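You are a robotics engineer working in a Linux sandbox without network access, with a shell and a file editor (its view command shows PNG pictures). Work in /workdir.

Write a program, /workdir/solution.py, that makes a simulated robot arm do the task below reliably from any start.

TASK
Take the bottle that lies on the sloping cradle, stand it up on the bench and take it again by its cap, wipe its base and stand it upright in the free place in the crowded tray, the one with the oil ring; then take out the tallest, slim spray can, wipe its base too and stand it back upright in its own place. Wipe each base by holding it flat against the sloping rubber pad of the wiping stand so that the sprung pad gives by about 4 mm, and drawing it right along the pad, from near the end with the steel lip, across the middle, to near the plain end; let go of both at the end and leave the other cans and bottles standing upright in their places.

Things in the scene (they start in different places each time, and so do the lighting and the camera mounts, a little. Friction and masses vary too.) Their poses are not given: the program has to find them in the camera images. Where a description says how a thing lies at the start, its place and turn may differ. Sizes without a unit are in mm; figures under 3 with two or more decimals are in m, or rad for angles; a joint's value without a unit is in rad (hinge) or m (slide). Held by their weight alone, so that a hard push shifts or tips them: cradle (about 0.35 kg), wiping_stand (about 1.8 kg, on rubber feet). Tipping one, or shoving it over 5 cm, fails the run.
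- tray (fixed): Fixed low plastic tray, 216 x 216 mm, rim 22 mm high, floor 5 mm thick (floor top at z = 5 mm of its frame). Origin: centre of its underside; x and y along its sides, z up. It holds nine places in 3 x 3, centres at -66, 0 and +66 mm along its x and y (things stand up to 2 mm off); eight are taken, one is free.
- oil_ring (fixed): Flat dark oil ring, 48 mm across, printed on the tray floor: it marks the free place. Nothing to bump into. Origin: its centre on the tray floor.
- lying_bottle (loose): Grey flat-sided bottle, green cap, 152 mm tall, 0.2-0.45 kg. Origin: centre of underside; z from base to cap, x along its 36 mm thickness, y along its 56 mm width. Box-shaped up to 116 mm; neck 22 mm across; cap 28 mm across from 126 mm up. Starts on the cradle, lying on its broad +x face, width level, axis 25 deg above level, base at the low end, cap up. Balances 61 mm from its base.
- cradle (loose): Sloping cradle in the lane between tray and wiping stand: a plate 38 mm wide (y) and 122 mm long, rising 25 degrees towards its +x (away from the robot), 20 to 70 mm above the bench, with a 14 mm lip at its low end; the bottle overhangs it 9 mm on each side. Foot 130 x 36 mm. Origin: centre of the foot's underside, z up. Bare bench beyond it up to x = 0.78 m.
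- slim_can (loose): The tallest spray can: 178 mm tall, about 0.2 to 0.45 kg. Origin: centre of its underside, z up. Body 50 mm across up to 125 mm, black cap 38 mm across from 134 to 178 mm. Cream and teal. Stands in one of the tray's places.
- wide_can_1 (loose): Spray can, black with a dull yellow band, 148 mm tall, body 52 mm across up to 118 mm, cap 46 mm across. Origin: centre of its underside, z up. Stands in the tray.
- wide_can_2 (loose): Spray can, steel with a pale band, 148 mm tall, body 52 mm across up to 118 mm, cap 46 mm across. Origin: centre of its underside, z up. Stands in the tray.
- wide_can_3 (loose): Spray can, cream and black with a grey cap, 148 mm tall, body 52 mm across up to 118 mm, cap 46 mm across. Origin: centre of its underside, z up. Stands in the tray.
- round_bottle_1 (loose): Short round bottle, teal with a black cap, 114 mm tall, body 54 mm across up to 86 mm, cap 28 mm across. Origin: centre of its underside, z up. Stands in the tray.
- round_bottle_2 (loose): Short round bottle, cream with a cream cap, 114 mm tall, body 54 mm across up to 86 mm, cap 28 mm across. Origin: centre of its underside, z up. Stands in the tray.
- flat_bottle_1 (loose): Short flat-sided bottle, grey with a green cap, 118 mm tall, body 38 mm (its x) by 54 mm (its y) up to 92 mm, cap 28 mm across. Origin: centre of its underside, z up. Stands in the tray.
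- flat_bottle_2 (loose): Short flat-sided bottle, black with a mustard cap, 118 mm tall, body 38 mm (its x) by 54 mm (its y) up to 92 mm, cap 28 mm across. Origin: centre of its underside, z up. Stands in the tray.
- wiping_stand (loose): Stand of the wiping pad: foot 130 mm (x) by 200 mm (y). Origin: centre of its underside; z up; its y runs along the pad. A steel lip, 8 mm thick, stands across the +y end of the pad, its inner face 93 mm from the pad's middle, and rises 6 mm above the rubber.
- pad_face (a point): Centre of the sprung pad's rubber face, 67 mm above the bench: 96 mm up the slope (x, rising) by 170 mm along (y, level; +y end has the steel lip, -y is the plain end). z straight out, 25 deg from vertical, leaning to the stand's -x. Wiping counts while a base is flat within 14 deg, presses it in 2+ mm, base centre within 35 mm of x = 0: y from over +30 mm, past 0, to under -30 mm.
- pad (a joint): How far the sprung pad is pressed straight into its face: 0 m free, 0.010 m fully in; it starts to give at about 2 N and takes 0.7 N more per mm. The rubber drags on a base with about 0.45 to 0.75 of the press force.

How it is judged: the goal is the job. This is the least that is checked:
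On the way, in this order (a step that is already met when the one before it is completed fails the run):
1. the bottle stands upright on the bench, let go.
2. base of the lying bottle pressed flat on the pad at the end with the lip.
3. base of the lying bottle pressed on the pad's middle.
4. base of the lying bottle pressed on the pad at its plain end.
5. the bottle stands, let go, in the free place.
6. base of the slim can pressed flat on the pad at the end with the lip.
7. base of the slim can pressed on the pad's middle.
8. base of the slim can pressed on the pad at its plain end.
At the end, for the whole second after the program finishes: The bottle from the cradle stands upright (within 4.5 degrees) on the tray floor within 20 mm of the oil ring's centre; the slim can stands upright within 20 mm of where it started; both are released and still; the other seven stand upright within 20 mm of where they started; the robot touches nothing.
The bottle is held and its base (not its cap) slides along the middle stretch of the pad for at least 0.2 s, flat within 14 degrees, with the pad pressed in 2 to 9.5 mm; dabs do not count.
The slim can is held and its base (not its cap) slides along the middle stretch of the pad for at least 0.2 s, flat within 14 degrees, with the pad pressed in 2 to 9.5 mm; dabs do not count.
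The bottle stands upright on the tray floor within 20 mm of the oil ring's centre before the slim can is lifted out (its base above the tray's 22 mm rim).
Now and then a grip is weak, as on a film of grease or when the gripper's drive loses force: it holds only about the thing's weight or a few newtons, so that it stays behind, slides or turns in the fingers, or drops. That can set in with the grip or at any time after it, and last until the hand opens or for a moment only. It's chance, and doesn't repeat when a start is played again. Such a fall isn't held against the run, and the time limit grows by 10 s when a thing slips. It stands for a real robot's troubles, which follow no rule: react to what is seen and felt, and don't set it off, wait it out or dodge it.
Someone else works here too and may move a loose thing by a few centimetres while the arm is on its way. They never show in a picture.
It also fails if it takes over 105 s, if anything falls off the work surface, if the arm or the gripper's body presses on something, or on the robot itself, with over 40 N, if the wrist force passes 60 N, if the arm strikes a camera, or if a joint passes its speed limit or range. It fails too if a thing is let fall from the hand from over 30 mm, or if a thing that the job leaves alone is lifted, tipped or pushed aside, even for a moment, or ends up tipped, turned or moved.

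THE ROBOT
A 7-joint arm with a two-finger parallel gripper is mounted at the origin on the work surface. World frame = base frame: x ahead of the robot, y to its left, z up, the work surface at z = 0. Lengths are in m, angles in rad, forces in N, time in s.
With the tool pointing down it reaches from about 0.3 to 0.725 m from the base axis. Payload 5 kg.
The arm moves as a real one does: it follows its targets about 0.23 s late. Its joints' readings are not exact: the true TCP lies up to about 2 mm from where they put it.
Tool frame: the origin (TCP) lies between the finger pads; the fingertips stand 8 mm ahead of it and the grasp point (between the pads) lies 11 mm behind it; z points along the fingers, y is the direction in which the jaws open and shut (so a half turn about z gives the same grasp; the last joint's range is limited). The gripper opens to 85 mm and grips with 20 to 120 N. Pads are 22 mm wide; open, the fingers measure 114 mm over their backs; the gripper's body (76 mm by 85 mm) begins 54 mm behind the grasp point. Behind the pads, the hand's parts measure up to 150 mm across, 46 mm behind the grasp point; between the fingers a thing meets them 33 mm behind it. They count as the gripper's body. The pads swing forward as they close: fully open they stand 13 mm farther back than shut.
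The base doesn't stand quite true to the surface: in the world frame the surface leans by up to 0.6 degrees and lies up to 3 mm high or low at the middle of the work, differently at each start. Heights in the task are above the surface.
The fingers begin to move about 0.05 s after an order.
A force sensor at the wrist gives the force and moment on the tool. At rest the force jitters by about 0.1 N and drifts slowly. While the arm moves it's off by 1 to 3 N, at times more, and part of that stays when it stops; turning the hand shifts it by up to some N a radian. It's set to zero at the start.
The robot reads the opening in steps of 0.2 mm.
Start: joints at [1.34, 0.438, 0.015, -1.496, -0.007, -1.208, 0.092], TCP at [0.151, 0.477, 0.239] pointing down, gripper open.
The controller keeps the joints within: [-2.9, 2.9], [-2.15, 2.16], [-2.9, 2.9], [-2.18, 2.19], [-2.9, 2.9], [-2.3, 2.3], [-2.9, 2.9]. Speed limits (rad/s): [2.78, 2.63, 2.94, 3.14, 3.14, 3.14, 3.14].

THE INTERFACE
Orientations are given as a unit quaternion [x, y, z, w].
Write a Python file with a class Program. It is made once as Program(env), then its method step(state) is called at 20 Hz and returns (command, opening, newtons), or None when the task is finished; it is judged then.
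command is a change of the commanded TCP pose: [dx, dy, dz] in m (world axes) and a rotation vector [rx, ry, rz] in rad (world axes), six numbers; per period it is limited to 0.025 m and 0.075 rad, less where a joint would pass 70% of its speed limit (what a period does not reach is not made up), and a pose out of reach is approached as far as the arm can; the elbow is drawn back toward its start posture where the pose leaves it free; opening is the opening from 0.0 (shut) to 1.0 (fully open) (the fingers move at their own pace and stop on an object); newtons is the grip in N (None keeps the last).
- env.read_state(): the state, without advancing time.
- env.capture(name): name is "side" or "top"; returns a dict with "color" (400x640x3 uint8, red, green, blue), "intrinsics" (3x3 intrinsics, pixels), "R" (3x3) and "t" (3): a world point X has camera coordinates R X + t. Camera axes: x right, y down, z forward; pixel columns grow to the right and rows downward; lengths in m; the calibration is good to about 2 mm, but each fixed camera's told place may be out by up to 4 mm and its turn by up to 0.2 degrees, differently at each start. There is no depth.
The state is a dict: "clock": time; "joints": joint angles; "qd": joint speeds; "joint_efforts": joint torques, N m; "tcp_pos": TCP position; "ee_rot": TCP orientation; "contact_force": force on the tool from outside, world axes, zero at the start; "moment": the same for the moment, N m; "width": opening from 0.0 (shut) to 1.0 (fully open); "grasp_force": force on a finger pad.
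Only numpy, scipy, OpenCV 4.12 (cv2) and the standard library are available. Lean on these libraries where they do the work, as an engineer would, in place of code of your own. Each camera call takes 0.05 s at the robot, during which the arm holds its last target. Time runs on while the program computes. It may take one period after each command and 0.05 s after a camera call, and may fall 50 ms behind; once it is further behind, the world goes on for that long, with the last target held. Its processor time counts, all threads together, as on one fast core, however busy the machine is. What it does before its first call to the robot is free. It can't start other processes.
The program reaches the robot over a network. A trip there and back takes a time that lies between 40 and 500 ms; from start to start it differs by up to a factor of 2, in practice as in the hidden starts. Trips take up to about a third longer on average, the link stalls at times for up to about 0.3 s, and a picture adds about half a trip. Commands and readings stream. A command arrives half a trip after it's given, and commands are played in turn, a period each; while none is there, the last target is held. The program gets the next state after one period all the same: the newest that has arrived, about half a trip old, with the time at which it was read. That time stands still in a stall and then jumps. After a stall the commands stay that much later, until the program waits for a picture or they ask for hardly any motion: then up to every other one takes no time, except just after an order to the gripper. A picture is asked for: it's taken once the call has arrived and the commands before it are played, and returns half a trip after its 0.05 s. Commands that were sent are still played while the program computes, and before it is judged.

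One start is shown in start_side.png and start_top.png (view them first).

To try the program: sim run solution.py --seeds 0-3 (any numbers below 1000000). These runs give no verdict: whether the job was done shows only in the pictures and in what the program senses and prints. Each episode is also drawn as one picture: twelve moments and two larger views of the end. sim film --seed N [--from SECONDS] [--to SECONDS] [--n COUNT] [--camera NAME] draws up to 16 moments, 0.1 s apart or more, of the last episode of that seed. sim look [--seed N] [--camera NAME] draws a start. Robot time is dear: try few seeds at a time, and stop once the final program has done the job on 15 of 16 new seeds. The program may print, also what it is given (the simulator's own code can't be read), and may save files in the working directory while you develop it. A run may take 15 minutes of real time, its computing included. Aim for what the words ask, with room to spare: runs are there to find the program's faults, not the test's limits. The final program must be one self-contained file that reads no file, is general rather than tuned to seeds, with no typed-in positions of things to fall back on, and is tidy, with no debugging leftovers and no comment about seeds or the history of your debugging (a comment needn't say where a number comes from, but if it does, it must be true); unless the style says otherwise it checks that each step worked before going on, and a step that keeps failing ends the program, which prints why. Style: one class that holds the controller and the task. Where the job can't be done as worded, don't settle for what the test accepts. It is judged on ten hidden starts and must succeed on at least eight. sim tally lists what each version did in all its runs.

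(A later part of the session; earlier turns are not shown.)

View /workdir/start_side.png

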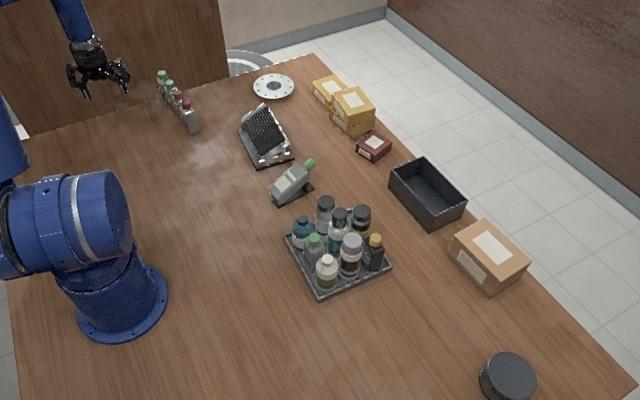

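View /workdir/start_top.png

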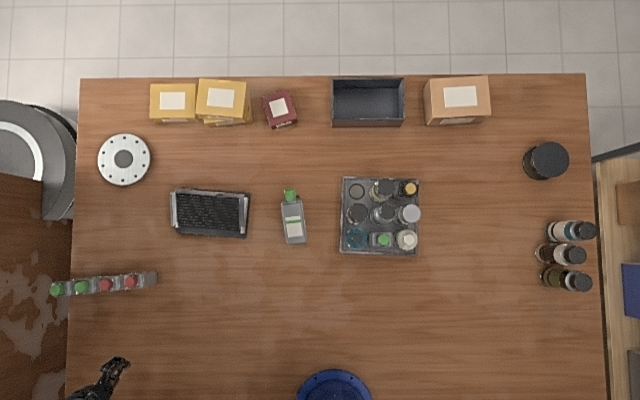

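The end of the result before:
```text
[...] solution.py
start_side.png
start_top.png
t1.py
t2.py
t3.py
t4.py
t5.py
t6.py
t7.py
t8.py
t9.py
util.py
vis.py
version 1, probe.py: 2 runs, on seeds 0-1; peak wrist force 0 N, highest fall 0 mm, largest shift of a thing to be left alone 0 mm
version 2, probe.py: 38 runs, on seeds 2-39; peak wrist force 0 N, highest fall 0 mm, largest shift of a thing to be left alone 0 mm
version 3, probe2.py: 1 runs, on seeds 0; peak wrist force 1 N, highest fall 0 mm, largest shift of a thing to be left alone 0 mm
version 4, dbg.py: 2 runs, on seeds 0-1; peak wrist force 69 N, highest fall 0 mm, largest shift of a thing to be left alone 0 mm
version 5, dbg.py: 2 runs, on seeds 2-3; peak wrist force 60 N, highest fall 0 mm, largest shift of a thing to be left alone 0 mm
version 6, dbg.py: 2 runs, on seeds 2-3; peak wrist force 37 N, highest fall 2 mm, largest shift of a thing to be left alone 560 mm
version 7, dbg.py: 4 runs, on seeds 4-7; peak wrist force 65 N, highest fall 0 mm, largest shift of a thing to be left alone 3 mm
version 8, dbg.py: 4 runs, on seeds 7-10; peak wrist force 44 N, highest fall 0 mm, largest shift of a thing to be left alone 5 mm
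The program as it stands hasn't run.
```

```bash
cd /workdir && sed -n 900,985p solution.py; cat out.txt | cut -c1-250 | tail -150
```

```text
        taken, routes = {}, 0
        for _, p, turn in options:
            spot = self.bench @ pose(p, (heading(upright[:3, 0]) + turn) * Z)
            T = spot @ inv(item.grip)
            if not WRIST_NEAR + 0.01 < wrist_distance(T) < WRIST_FAR:
                continue
            if tuple(p) not in taken:
                axis = p + np.outer(np.linspace(0.01, item.height, 6), Z)
                taken[tuple(p)] = (clearance(axis, obstacles, 0.07) < 0.055
                                   or hidden(self.first_views['side'].eye, axis[2:], obstacles).any())
            if taken[tuple(p)] or self.room_for_hand(T, FULL_OPENING, item) < 0.01:
                continue
            if self.route(shifted(T, 0.035 * Z), then=[T, *self.way_out(T)]):
                return spot
            routes += 1
            if routes > 15:
                break
        raise RuntimeError('there is no free place on the bench to stand it')

    def plan_tray_spot(self, item):
        """The item's place in the tray, with the turn and slight shift that keep it clearest of its neighbours."""
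        now = self.target @ item.grip
        turns = np.radians(np.arange(0, 360, 15 if len(item.sides) == 1 else 90))
        scene = [(body, T) for body, T in self.scene(item) if body is TRAY or distance(T, item.home) < 0.11]
        wall = item.body.points[item.body.points[:, 2] > 0.001] + 0.012 * Z
        options = []
        for turn in turns:
            spot = item.home @ pose(rotvec=turn * Z)
            twist = np.linalg.norm(difference(now, spot)[3:])
            if twist < 1.9:
                room = min(self.room_for_hand(spot @ inv(item.grip), item.cap + 0.012, item),
                           clearance(apply(spot, wall), scene), 0.012)
                options.append((room - 0.002 * twist, spot))
        return max(options, key=lambda option: option[0])[1]

    def on_pad(self, item, y, above):
        """The tool pose that holds the base flat over the pad; higher up its slope if the arm is cramped."""
        for x in (0, 0.005, 0.01, 0.015, 0.02):
            ends = [self.stand @ PAD @ pose((x, end, 0)) @ inv(item.grip) for end in (LIP_END, PLAIN_END)]
            tight = min(ends, key=wrist_distance)
            if wrist_distance(tight) > WRIST_NEAR:
                break
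        lean = difference(tight, within_reach(tight, item.grip[2, 3]))[3:]
        return turned(self.stand @ PAD @ pose((x, y, above)), lean) @ inv(item.grip)

    def dense(self, start, corners, lean):
        """Closely spaced poses through the corners; with lean, kept within the arm's reach."""
        path = [T for A, B in zip([start, *corners], corners) for T in between(A, B)]
        if lean:
            ahead = self.held.grip[2, 3] if self.held else 0
            path = [within_reach(T, ahead) if wrist_distance(T) > WRIST_FAR else T for T in path[:-1]] + path[-1:]
        return path

    def route(self, goal, then=()):
        """Corners of the lowest clear way up, across and down to the goal that the arm can follow, or None."""
        start = self.target
        opening = self.grip_width if self.held else max(self.opening, self.width)
        points = self.hand(opening).points
        if self.held:
            points = np.vstack([points, apply(self.held.grip, self.held.body.points)])
        obstacles = self.obstacles()

        def room(path):
            swept = np.vstack([apply(T, points) for T in path])
            return min(clearance(swept, obstacles, 0.025), swept[:, 2].min())

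        wanted = min(0.022, room([goal]) - 0.004)
        half = shifted(start, (goal - start)[:3, 3] / 2)[:3, 3]
        half[:2] *= max(1, 0.45 / np.linalg.norm(half[:2]))
        lowest = min(start[2, 3], goal[2, 3])
        for detour in (False, True):
            for height in np.arange(lowest, 0.4, 0.02):
                up, over = (shifted(T, max(height - T[2, 3], 0) * Z) for T in (start, goal))
                middle = [pose((*half[:2], height), heading(half) * Z) @ DOWN] if detour else []
                if room([up]) < wanted or room(self.dense(up, [*middle, over], True)[::2]) < wanted:
                    continue
                corners = [up, *middle, over, goal]
                path = self.dense(start, [*corners, *then], True)
                if follow(self.state['joints'], path[1::2] + path[-1:], self.rest) is not None:
                    return corners
                break
        return None

    # ------------------------------------------------------------ perception

    def look(self, point=None):
    21.5 track bottle [0.26 0.52] [0.26 0.54] [0.1 -0.0 0.0 mm 0.0 0.0 -0.0 d] [0.9 0.2 -0.0 mm 0.0 -0.0 -0.9 d]
    25.2 weight 2.93 0.026 59.67
    28.3 track wiping stand [0.54 0.71] [0.54 0.71] [0.0 -0.1 -0.1 mm 0.0 -0.0 -0.0 d] [0.1 -0.2 -0.3 mm -0.0 -0.0 -0.1 d]
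    28.3 grip [0.3  0.08] [0.45 0.1 ] [-1.2 0.0 -0.1 mm -0.0 0.0 0.0 d] [-6.4 1.0 -2.8 mm -0.1 -2.0 0.0 d]
    31.5 press 0.0046
    31.8 pad height 0.0022
    35.3 stroke 0.0037 0.0042 0.0046
    36.8 track wiping stand [0.52 0.69] [0.52 0.69] [0.1 0.0 -0.2 mm -0.0 -0.0 0.0 d] [0.2 0.1 -0.5 mm -0.0 -0.0 0.0 d]
    36.8 grip [0.29 0.15] [0.49 0.18] [-1.8 0.2 -0.1 mm -0.0 0.0 0.0 d] [-7.7 1.1 -2.3 mm -0.1 -3.4 -0.0 d]
    41.0 grip [0.2  0.33] [0.25 0.38] [-0.1 -0.1 0.0 mm -0.0 0.0 0.0 d] [-6.7 -0.0 -6.2 mm -0.0 -4.6 0.0 d]
    45.4 touch [0.5 0.4 1.8 mm 0.0 -0.1 -0.0 d]
    47.2 seen 0.21 0.17 [-0.8 -0.1 -0.0 mm 0.0 -0.0 0.0 d]
    49.1 track slim can [ 0.37 -0.13] [ 0.4  -0.09] [-0.1 -0.2 -0.2 mm 0.0 -0.0 0.0 d] [-0.9 -2.5 -0.0 mm -0.0 -0.0 -3.3 d]
    52.6 weight 2.35 0.0365 60.08
    56.5 track wiping stand [0.54 0.78] [0.54 0.78] [0.0 -0.0 -0.1 mm 0.0 -0.0 -0.0 d] [0.1 -0.1 -0.4 mm 0.0 -0.0 -0.0 d]
    56.5 grip [0.52 0.17] [0.55 0.17] [-0.1 0.5 -0.1 mm 0.0 0.0 -0.0 d] [0.0 1.2 -1.6 mm -0.1 0.2 0.0 d]
    60.0 press 0.0051
    60.3 pad height 0.0002
    61.3 stroke abort 0.002
    62.8 track wiping stand [0.53 0.69] [0.53 0.69] [0.0 -0.1 -0.2 mm -0.0 -0.0 -0.0 d] [0.1 -0.2 -0.4 mm -0.0 -0.0 -0.0 d]
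    62.8 grip [0.58 0.21] [0.59 0.21] [-0.1 0.6 -0.1 mm 0.0 -0.0 -0.0 d] [-1.0 1.2 -1.5 mm -0.1 -0.7 -0.0 d]
    64.4 track wiping stand [0.54 0.82] [0.54 0.82] [0.0 -0.1 -0.1 mm 0.0 -0.0 -0.0 d] [0.1 -0.1 -0.3 mm 0.0 -0.0 -0.1 d]
    64.4 grip [0.54 0.21] [0.56 0.21] [0.1 0.7 -0.1 mm 0.1 -0.0 -0.0 d] [0.6 1.4 -1.9 mm -0.1 0.0 0.0 d]
    67.7 press 0.0043
    68.0 pad height -0.0002
    71.5 stroke 0.0036 0.004 0.0044
    72.9 track wiping stand [0.52 0.68] [0.52 0.68] [0.0 0.0 -0.2 mm -0.0 -0.0 0.0 d] [0.1 0.0 -0.5 mm -0.0 -0.0 0.1 d]
    72.9 grip [0.58 0.18] [0.58 0.19] [-0.0 0.5 -0.0 mm 0.0 -0.0 -0.0 d] [-0.5 1.1 -0.1 mm -0.1 -0.2 0.0 d]
    77.0 grip [0.4  0.46] [0.43 0.46] [0.4 -0.3 -0.2 mm -0.0 -0.0 0.0 d] [3.0 -0.2 -1.7 mm 0.0 0.6 0.0 d]
    81.7 touch [1.0 0.6 -0.2 mm -0.0 -0.1 -0.0 d]
    83.4 seen 0.35 -0.15 [3.5 -0.3 0.1 mm -0.0 0.0 -0.0 d]
seed 9: ran (100.43 s, 5.53 s of it while the program computed)
  peaks (forces smoothed over 0.04 s; joint_speed as a share of its limit): {'wrist_N': 21.69, 'joint_speed': 0.52}; upsets: ['wiping_stand was moved 22 mm at 47.6 s']
  printed:
    LOG logs/r21816753.pkl
    0.5 wiping stand 0.36 0.77
    0.5 bottle 0.32 0.48
    4.3 track bottle [0.41 0.14] [0.42 0.14] [-0.1 0.0 -0.0 mm -0.0 -0.0 0.0 d] [-0.9 -0.3 0.0 mm 0.0 0.0 0.3 d]
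    8.2 weight 3.79 0.055 63.86
    11.7 grip [0.39 0.13] [0.48 0.13] [-0.4 -0.7 -0.4 mm -0.0 0.0 -0.0 d] [-2.9 -1.4 -2.8 mm 0.0 -0.6 -0.0 d]
    15.7 touch [1.1 0.7 3.7 mm 0.0 -0.2 0.0 d]
    17.6 seen 0.43 0.12 [-1.2 3.6 -0.0 mm -0.0 0.0 -0.0 d]
    20.4 track bottle [0.34 0.31] [0.34 0.3 ] [-0.1 0.1 -0.0 mm -0.0 -0.0 -0.0 d] [-2.4 -2.8 -0.0 mm -0.0 0.0 -3.8 d]
    24.4 weight 3.77 0.026 59.13
    24.9 s, bottle: the grip has weakened
    26.6 grip [0.29 0.23] [0.31 0.24] [-0.3 -0.1 0.1 mm -0.0 0.0 0.0 d] [-2.1 -0.0 12.5 mm 0.0 -0.6 0.0 d]
    32.5 touch [0.5 0.4 14.5 mm -0.0 -0.1 -0.0 d]
    34.5 seen 0.31 0.31 [-1.3 0.3 -0.1 mm 0.0 -0.0 -0.0 d]
    35.8 track bottle [0.31 0.31] [0.31 0.18] [-0.1 0.0 -0.0 mm 0.0 -0.0 -0.0 d] [-13.7 -18.9 -0.0 mm 0.0 -0.0 -8.0 d]
    39.4 weight 3.69 0.026 59.12
    42.3 track wiping stand [0.37 0.72] [0.37 0.73] [0.1 -0.4 -0.2 mm 0.0 0.0 0.0 d] [-0.1 -1.6 -0.4 mm 0.0 0.0 0.6 d]
    42.3 grip [0.37 0.15] [0.39 0.17] [0.4 -0.3 0.1 mm -0.0 -0.0 0.0 d] [1.5 -1.0 12.0 mm 0.1 0.4 0.0 d]
    46.5 press 0.0044
    46.8 pad height 0.0004
    48.0 stroke abort 0.0017
    49.4 track wiping stand [0.24 0.66] [0.39 0.67] [0.4 -0.2 0.0 mm -0.0 0.0 0.0 d] [9.4 -19.9 -0.6 mm 0.0 0.0 1.7 d]
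    49.4 grip [0.39 0.07] [0.4  0.07] [-0.0 -0.3 -0.0 mm -0.0 -0.0 0.0 d] [0.1 -0.6 -3.6 mm 0.0 0.1 0.0 d]
    51.3 track wiping stand [0.39 0.68] [0.39 0.68] [0.1 -0.0 -0.2 mm 0.0 0.0 -0.0 d] [1.3 0.3 -0.6 mm 0.0 -0.0 -0.7 d]
    51.3 grip [0.38 0.08] [0.39 0.08] [-0.3 -0.2 0.1 mm -0.0 0.0 0.0 d] [0.3 -0.6 1.5 mm 0.0 0.9 0.0 d]
    55.0 press 0.0044
    55.4 pad height -0.0004
    58.8 stroke 0.0034 0.0044 0.0048
    60.2 track wiping stand [0.39 0.59] [0.4 0.6] [-0.0 0.1 -0.1 mm 0.0 0.0 -0.1 d] [0.6 0.7 -0.3 mm 0.0 0.0 -2.3 d]
    60.2 grip [0.29 0.06] [0.33 0.06] [-0.0 -0.6 0.0 mm -0.0 0.0 0.0 d] [3.3 -0.6 -10.8 mm 0.0 -1.6 -0.0 d]
    63.6 grip [0.35 0.12] [0.36 0.11] [-0.1 -0.3 -0.1 mm -0.0 -0.0 0.0 d] [-1.1 -0.4 -1.7 mm 0.0 -0.4 0.0 d]
    68.6 touch [0.7 0.1 1.4 mm -0.0 -0.1 -0.0 d]
    70.6 seen 0.27 0.0144 [1.4 -0.2 0.0 mm -0.0 0.0 -0.0 d]
    72.0 track slim can [ 0.35 -0.08] [ 0.35 -0.1 ] [0.2 -0.1 0.0 mm 0.0 0.0 0.0 d] [0.6 -0.4 0.0 mm -0.0 0.0 -3.4 d]
    75.8 weight 3.19 0.0364 60.19
    80.0 track wiping stand [0.4  0.67] [0.4  0.67] [0.2 -0.1 -0.2 mm 0.0 0.0 -0.0 d] [1.3 -0.2 -0.5 mm 0.0 -0.0 -0.8 d]
    80.0 grip [0.48 0.03] [0.49 0.04] [0.2 -0.4 -0.0 mm -0.0 -0.0 0.0 d] [0.3 -1.0 0.2 mm 0.1 -0.1 0.0 d]
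    83.5 press 0.0046
    83.8 pad height -0.0023
    87.3 stroke 0.0038 0.0044 0.0051
    88.9 track wiping stand [0.39 0.63] [0.4  0.64] [-0.1 0.1 -0.1 mm 0.0 0.0 -0.1 d] [0.9 0.8 -0.3 mm 0.0 0.0 -2.4 d]
    88.9 grip [ 0.45 -0.03] [ 0.47 -0.02] [0.4 -0.3 -0.0 mm -0.0 -0.0 0.0 d] [0.9 -0.2 -1.2 mm -0.0 -0.6 -0.0 d]
    92.7 grip [ 0.39 -0.05] [ 0.41 -0.05] [0.1 0.1 0.1 mm -0.0 -0.0 -0.0 d] [-0.8 0.3 0.2 mm -0.0 -0.7 -0.0 d]
    97.2 touch [0.4 -0.0 0.1 mm -0.1 -0.1 -0.0 d]
    99.1 seen 0.34 -0.0896 [0.9 0.2 0.0 mm -0.0 0.0 -0.0 d]
seed 10: stopped at 115.01 s: out of time (115.01 s, 9.43 s of it while the program computed)
  peaks (forces smoothed over 0.04 s; joint_speed as a share of its limit): {'wrist_N': 44.14, 'joint_speed': 0.5}
  printed:
    LOG logs/r21816740.pkl
    0.5 wiping stand 0.35 0.63
    0.5 bottle 0.28 0.51
    4.3 track bottle [0.31 0.28] [0.31 0.28] [-0.0 0.1 0.1 mm -0.0 -0.0 0.0 d] [0.2 0.3 -0.0 mm 0.0 0.0 0.7 d]
    8.0 weight 0.42 0.0556 7.2
    8.0 s, bottle: it stayed behind in a weak grip
    10.2 seen 0.31 0.26 [-0.5 1.5 0.1 mm -0.0 -0.0 0.0 d]
    11.4 track bottle [0.3  0.26] [0.31 0.26] [-0.0 0.1 0.1 mm -0.0 -0.0 0.0 d] [0.2 0.7 -0.0 mm -0.0 0.0 0.6 d]
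    15.1 weight 3.43 0.055 63.75
    18.7 grip [0.3  0.13] [0.35 0.13] [-0.2 -0.4 -0.1 mm -0.0 0.0 -0.0 d] [-2.2 -0.8 -0.4 mm -0.0 0.7 -0.0 d]
    22.5 touch [0.5 0.3 3.6 mm 0.0 -0.1 -0.0 d]
    24.6 seen 0.31 -0.0397 [-1.3 1.5 0.0 mm -0.0 -0.0 -0.0 d]
    27.4 track bottle [0.23 0.3 ] [0.25 0.3 ] [-0.1 0.1 0.0 mm -0.0 -0.0 -0.0 d] [0.1 0.5 -0.0 mm 0.0 -0.0 -3.8 d]
    31.1 weight 2.98 0.0262 59.1
    34.2 track wiping stand [0.42 0.41] [0.43 0.41] [0.0 0.1 -0.2 mm -0.0 0.0 0.0 d] [0.1 0.2 -0.5 mm -0.0 0.0 0.1 d]
    34.2 grip [0.33 0.12] [0.4  0.13] [-0.6 -0.4 -0.1 mm -0.0 0.0 0.0 d] [-3.1 -0.6 -1.2 mm 0.0 -0.6 -0.0 d]
    38.2 press 0.0469
    39.7 track wiping stand [0.42 0.41] [0.43 0.4 ] [0.0 0.0 -0.2 mm -0.0 0.0 0.0 d] [0.1 0.2 -0.5 mm -0.0 0.0 0.1 d]
    39.7 grip [0.32 0.1 ] [0.41 0.11] [-0.6 -0.5 -0.1 mm -0.0 0.0 0.0 d] [-2.7 -0.8 -1.5 mm 0.0 -0.4 -0.0 d]
    41.9 track wiping stand [0.42 0.4 ] [0.43 0.4 ] [0.0 0.1 -0.2 mm -0.0 0.0 0.0 d] [0.1 0.2 -0.5 mm -0.0 0.0 0.1 d]
    41.9 grip [0.3  0.12] [0.39 0.13] [-0.6 -0.2 -0.1 mm -0.0 0.0 0.0 d] [-3.8 -0.0 -1.4 mm -0.0 -1.1 -0.0 d]
    46.0 press 0.0459
    47.5 track wiping stand [0.43 0.4 ] [0.43 0.4 ] [0.0 0.1 -0.2 mm -0.0 0.0 0.0 d] [0.1 0.2 -0.5 mm -0.0 0.0 0.2 d]
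    47.5 grip [0.32 0.1 ] [0.4  0.11] [-0.6 -0.5 -0.1 mm -0.0 0.0 0.0 d] [-2.9 -0.8 -1.4 mm 0.1 -0.5 -0.0 d]
    49.8 track wiping stand [0.42 0.41] [0.43 0.41] [0.1 0.1 -0.2 mm -0.0 0.0 0.0 d] [0.2 0.2 -0.5 mm -0.0 0.0 0.2 d]
    49.8 grip [0.3  0.12] [0.41 0.13] [-0.6 -0.2 -0.1 mm -0.0 0.0 0.0 d] [-3.5 -0.1 -1.8 mm 0.0 -0.9 -0.0 d]
    53.9 press 0.0462
    55.4 track wiping stand [0.42 0.41] [0.43 0.41] [0.0 0.1 -0.2 mm -0.0 0.0 0.0 d] [0.1 0.2 -0.5 mm -0.0 0.0 0.1 d]
    55.4 grip [0.32 0.1 ] [0.4  0.11] [-0.6 -0.5 -0.1 mm -0.0 0.0 0.0 d] [-2.9 -0.8 -1.4 mm 0.1 -0.5 -0.0 d]
    57.6 track wiping stand [0.42 0.4 ] [0.43 0.4 ] [0.0 0.1 -0.2 mm -0.0 0.0 0.0 d] [0.1 0.3 -0.5 mm -0.0 0.0 0.2 d]
    57.6 grip [0.3  0.12] [0.42 0.13] [-0.6 -0.2 -0.1 mm -0.0 0.0 0.0 d] [-3.5 -0.1 -1.6 mm -0.0 -1.0 -0.0 d]
    61.8 press 0.0629
    63.4 track wiping stand [0.42 0.41] [0.42 0.41] [0.0 0.1 -0.2 mm -0.0 0.0 0.0 d] [0.2 0.2 -0.4 mm -0.0 0.0 0.2 d]
    63.4 grip [0.29 0.1 ] [0.4  0.11] [-0.6 -0.6 -0.1 mm -0.0 0.0 0.0 d] [-3.6 -0.9 -1.1 mm 0.1 -0.7 -0.0 d]
    65.5 track wiping stand [0.43 0.41] [0.43 0.41] [0.0 0.1 -0.2 mm -0.0 0.0 0.0 d] [0.1 0.3 -0.5 mm -0.0 0.0 0.1 d]
    65.5 grip [0.3  0.12] [0.4  0.13] [-0.6 -0.2 -0.1 mm -0.0 0.0 0.0 d] [-3.5 -0.1 -1.5 mm 0.0 -0.9 -0.0 d]
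    68.7 press 0.0277
    70.2 track wiping stand [0.43 0.4 ] [0.43 0.41] [0.0 0.1 -0.2 mm -0.0 0.0 0.0 d] [0.1 0.2 -0.5 mm -0.0 0.0 0.1 d]
    70.2 grip [0.31 0.1 ] [0.4  0.11] [-0.6 -0.5 -0.1 mm -0.0 0.0 0.0 d] [-3.0 -0.8 -1.1 mm 0.0 -0.6 -0.0 d]
    70.2 s, bottle: the base would not stay pressed on the pad
    73.3 grip [0.2  0.26] [0.22 0.3 ] [-0.1 -0.1 -0.0 mm -0.0 0.0 -0.0 d] [-2.4 -0.2 -12.9 mm 0.0 -0.4 0.0 d]
    77.0 touch [0.5 0.3 1.0 mm 0.0 -0.1 -0.0 d]
    79.0 seen 0.23 0.43 [0.0 0.9 0.1 mm -0.0 -0.0 -0.0 d]
    80.2 track bottle [0.22 0.43] [0.23 0.42] [0.0 0.1 0.1 mm -0.0 -0.0 -0.0 d] [3.6 8.9 -0.0 mm 0.0 -0.0 0.0 d]
    83.8 weight 3.43 0.0262 59.1
    86.5 track wiping stand [0.43 0.41] [0.43 0.41] [0.0 0.1 -0.2 mm -0.0 0.0 0.0 d] [0.1 0.2 -0.5 mm -0.0 0.0 0.1 d]
    86.5 grip [0.31 0.11] [0.41 0.12] [-0.6 -0.3 -0.1 mm -0.0 0.0 0.0 d] [-3.0 -0.3 -1.9 mm 0.0 -0.6 -0.0 d]
    90.7 press 0.0522
    92.2 track wiping stand [0.43 0.41] [0.43 0.41] [0.0 0.0 -0.2 mm -0.0 0.0 0.0 d] [0.1 0.2 -0.5 mm -0.0 0.0 0.1 d]
    92.2 grip [0.3 0.1] [0.41 0.11] [-0.6 -0.4 -0.1 mm -0.0 0.0 0.0 d] [-3.0 -0.6 -2.0 mm 0.0 -0.6 -0.0 d]
    94.5 track wiping stand [0.43 0.42] [0.43 0.42] [0.0 0.1 -0.2 mm -0.0 0.0 0.0 d] [0.2 0.2 -0.5 mm -0.0 0.0 0.2 d]
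    94.5 grip [0.33 0.11] [0.4  0.12] [-0.6 -0.4 -0.1 mm -0.0 0.0 0.0 d] [-2.9 -0.6 -1.5 mm 0.0 -0.4 -0.0 d]
    98.2 press 0.0285
    99.9 track wiping stand [0.42 0.41] [0.43 0.41] [0.0 0.1 -0.2 mm -0.0 0.0 0.0 d] [0.1 0.2 -0.5 mm -0.0 0.0 0.2 d]
    99.9 grip [0.32 0.1 ] [0.41 0.12] [-0.6 -0.4 -0.1 mm -0.0 0.0 0.0 d] [-2.5 -0.7 -2.0 mm 0.0 -0.4 -0.0 d]
    102.1 track wiping stand [0.43 0.42] [0.43 0.43] [0.0 0.1 -0.2 mm -0.0 0.0 0.0 d] [0.1 0.3 -0.5 mm -0.0 0.0 0.2 d]
    102.1 grip [0.33 0.11] [0.41 0.12] [-0.6 -0.3 -0.1 mm -0.0 0.0 0.0 d] [-2.9 -0.4 -1.8 mm 0.0 -0.5 -0.0 d]
    106.3 press 0.0475
    107.9 track wiping stand [0.43 0.41] [0.43 0.41] [0.0 0.0 -0.2 mm -0.0 0.0 0.0 d] [0.1 0.2 -0.5 mm -0.0 0.0 0.2 d]
    107.9 grip [0.32 0.1 ] [0.41 0.12] [-0.6 -0.5 -0.1 mm -0.0 0.0 0.0 d] [-2.7 -0.7 -1.8 mm 0.0 -0.5 -0.0 d]
    110.2 track wiping stand [0.42 0.41] [0.43 0.41] [0.0 0.1 -0.2 mm -0.0 0.0 0.0 d] [0.1 0.3 -0.5 mm -0.0 0.0 0.2 d]
    110.2 grip [0.31 0.12] [0.39 0.12] [-0.6 -0.3 -0.1 mm -0.0 0.0 0.0 d] [-3.3 -0.3 -1.6 mm 0.0 -0.7 -0.0 d]
    114.5 press 0.0484
seed 7 drawn, picture: /workdir/pics/film_55_7.png
seed 8 drawn, picture: /workdir/pics/film_55_8.png
seed 9 drawn, picture: /workdir/pics/film_55_9.png
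seed 10 drawn, picture: /workdir/pics/film_55_10.png
4 run
```

```bash
cd /workdir && grep -E "^seed|peaks" all.txt | cut -c1-330; sim --help; sim run --help
```

```text
seed 7: ran (76.88 s, 4.12 s of it while the program computed)
  peaks (forces smoothed over 0.04 s; joint_speed as a share of its limit): {'wrist_N': 19.41, 'joint_speed': 0.51}
seed 8: ran (84.79 s, 5.17 s of it while the program computed)
  peaks (forces smoothed over 0.04 s; joint_speed as a share of its limit): {'wrist_N': 11.96, 'joint_speed': 0.51}
seed 9: ran (100.43 s, 5.53 s of it while the program computed)
  peaks (forces smoothed over 0.04 s; joint_speed as a share of its limit): {'wrist_N': 21.69, 'joint_speed': 0.52}; upsets: ['wiping_stand was moved 22 mm at 47.6 s']
seed 10: stopped at 115.01 s: out of time (115.01 s, 9.43 s of it while the program computed)
  peaks (forces smoothed over 0.04 s; joint_speed as a share of its limit): {'wrist_N': 44.14, 'joint_speed': 0.5}
seed 7 drawn, picture: /workdir/pics/film_55_7.png
seed 8 drawn, picture: /workdir/pics/film_55_8.png
seed 9 drawn, picture: /workdir/pics/film_55_9.png
seed 10 drawn, picture: /workdir/pics/film_55_10.png
usage: sim [-h] {run,look,film,tally} ...

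positional arguments:
  {run,look,film,tally}

options:
  -h, --help            show this help message and exit
usage: sim run [-h] [--seeds SEEDS] [--film] program

positional arguments:
  program

options:
  -h, --help     show this help message and exit
  --seeds SEEDS
  --film
```

```bash
cd /workdir && ls -lt pics | grep film | head -20; ls -lt logs
```

```text
-rw-r--r-- 1 agent agent 1935197 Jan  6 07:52 film_55_10.png
-rw-r--r-- 1 agent agent 2072704 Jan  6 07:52 film_55_9.png
-rw-r--r-- 1 agent agent 2033377 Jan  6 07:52 film_55_8.png
-rw-r--r-- 1 agent agent 2128719 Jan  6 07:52 film_55_7.png
-rw-r--r-- 1 agent agent 2142749 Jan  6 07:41 film_23_7.png
-rw-r--r-- 1 agent agent 2080276 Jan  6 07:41 film_23_6.png
-rw-r--r-- 1 agent agent 2157778 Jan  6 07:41 film_23_5.png
-rw-r--r-- 1 agent agent 2021853 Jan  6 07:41 film_23_4.png
-rw-r--r-- 1 agent agent 2087438 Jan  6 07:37 film_19_3.png
-rw-r--r-- 1 agent agent 2039073 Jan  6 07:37 film_19_2.png
-rw-r--r-- 1 agent agent 2048617 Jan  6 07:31 film_17_3.png
-rw-r--r-- 1 agent agent 1960793 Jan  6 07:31 film_17_2.png
-rw-r--r-- 1 agent agent 2057396 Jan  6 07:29 film_15_1.png
-rw-r--r-- 1 agent agent 2054235 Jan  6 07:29 film_15_0.png
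-rw-r--r-- 1 agent agent 2073902 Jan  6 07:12 film_13_0.png
total 247952
-rw-r--r-- 1 agent agent 38190114 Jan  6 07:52 r21816740.pkl
-rw-r--r-- 1 agent agent 23403121 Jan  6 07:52 r21816753.pkl
-rw-r--r-- 1 agent agent 20782993 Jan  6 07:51 r21816704.pkl
-rw-r--r-- 1 agent agent 17581160 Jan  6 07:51 r21816568.pkl
-rw-r--r-- 1 agent agent 24857006 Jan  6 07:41 r21190380.pkl
-rw-r--r-- 1 agent agent 20764974 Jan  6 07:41 r21190436.pkl
-rw-r--r-- 1 agent agent 19088835 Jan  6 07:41 r21190415.pkl
-rw-r--r-- 1 agent agent 10714344 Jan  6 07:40 r21190410.pkl
-rw-r--r-- 1 agent agent 35817071 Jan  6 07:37 r20783473.pkl
-rw-r--r-- 1 agent agent 23089487 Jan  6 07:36 r20783366.pkl
-rw-r--r-- 1 agent agent 11382993 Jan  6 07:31 r20610148.pkl
-rw-r--r-- 1 agent agent  8193384 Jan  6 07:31 r20609833.pkl
```

View /workdir/pics/film_19_3.png

View /workdir/pics/film_19_2.png

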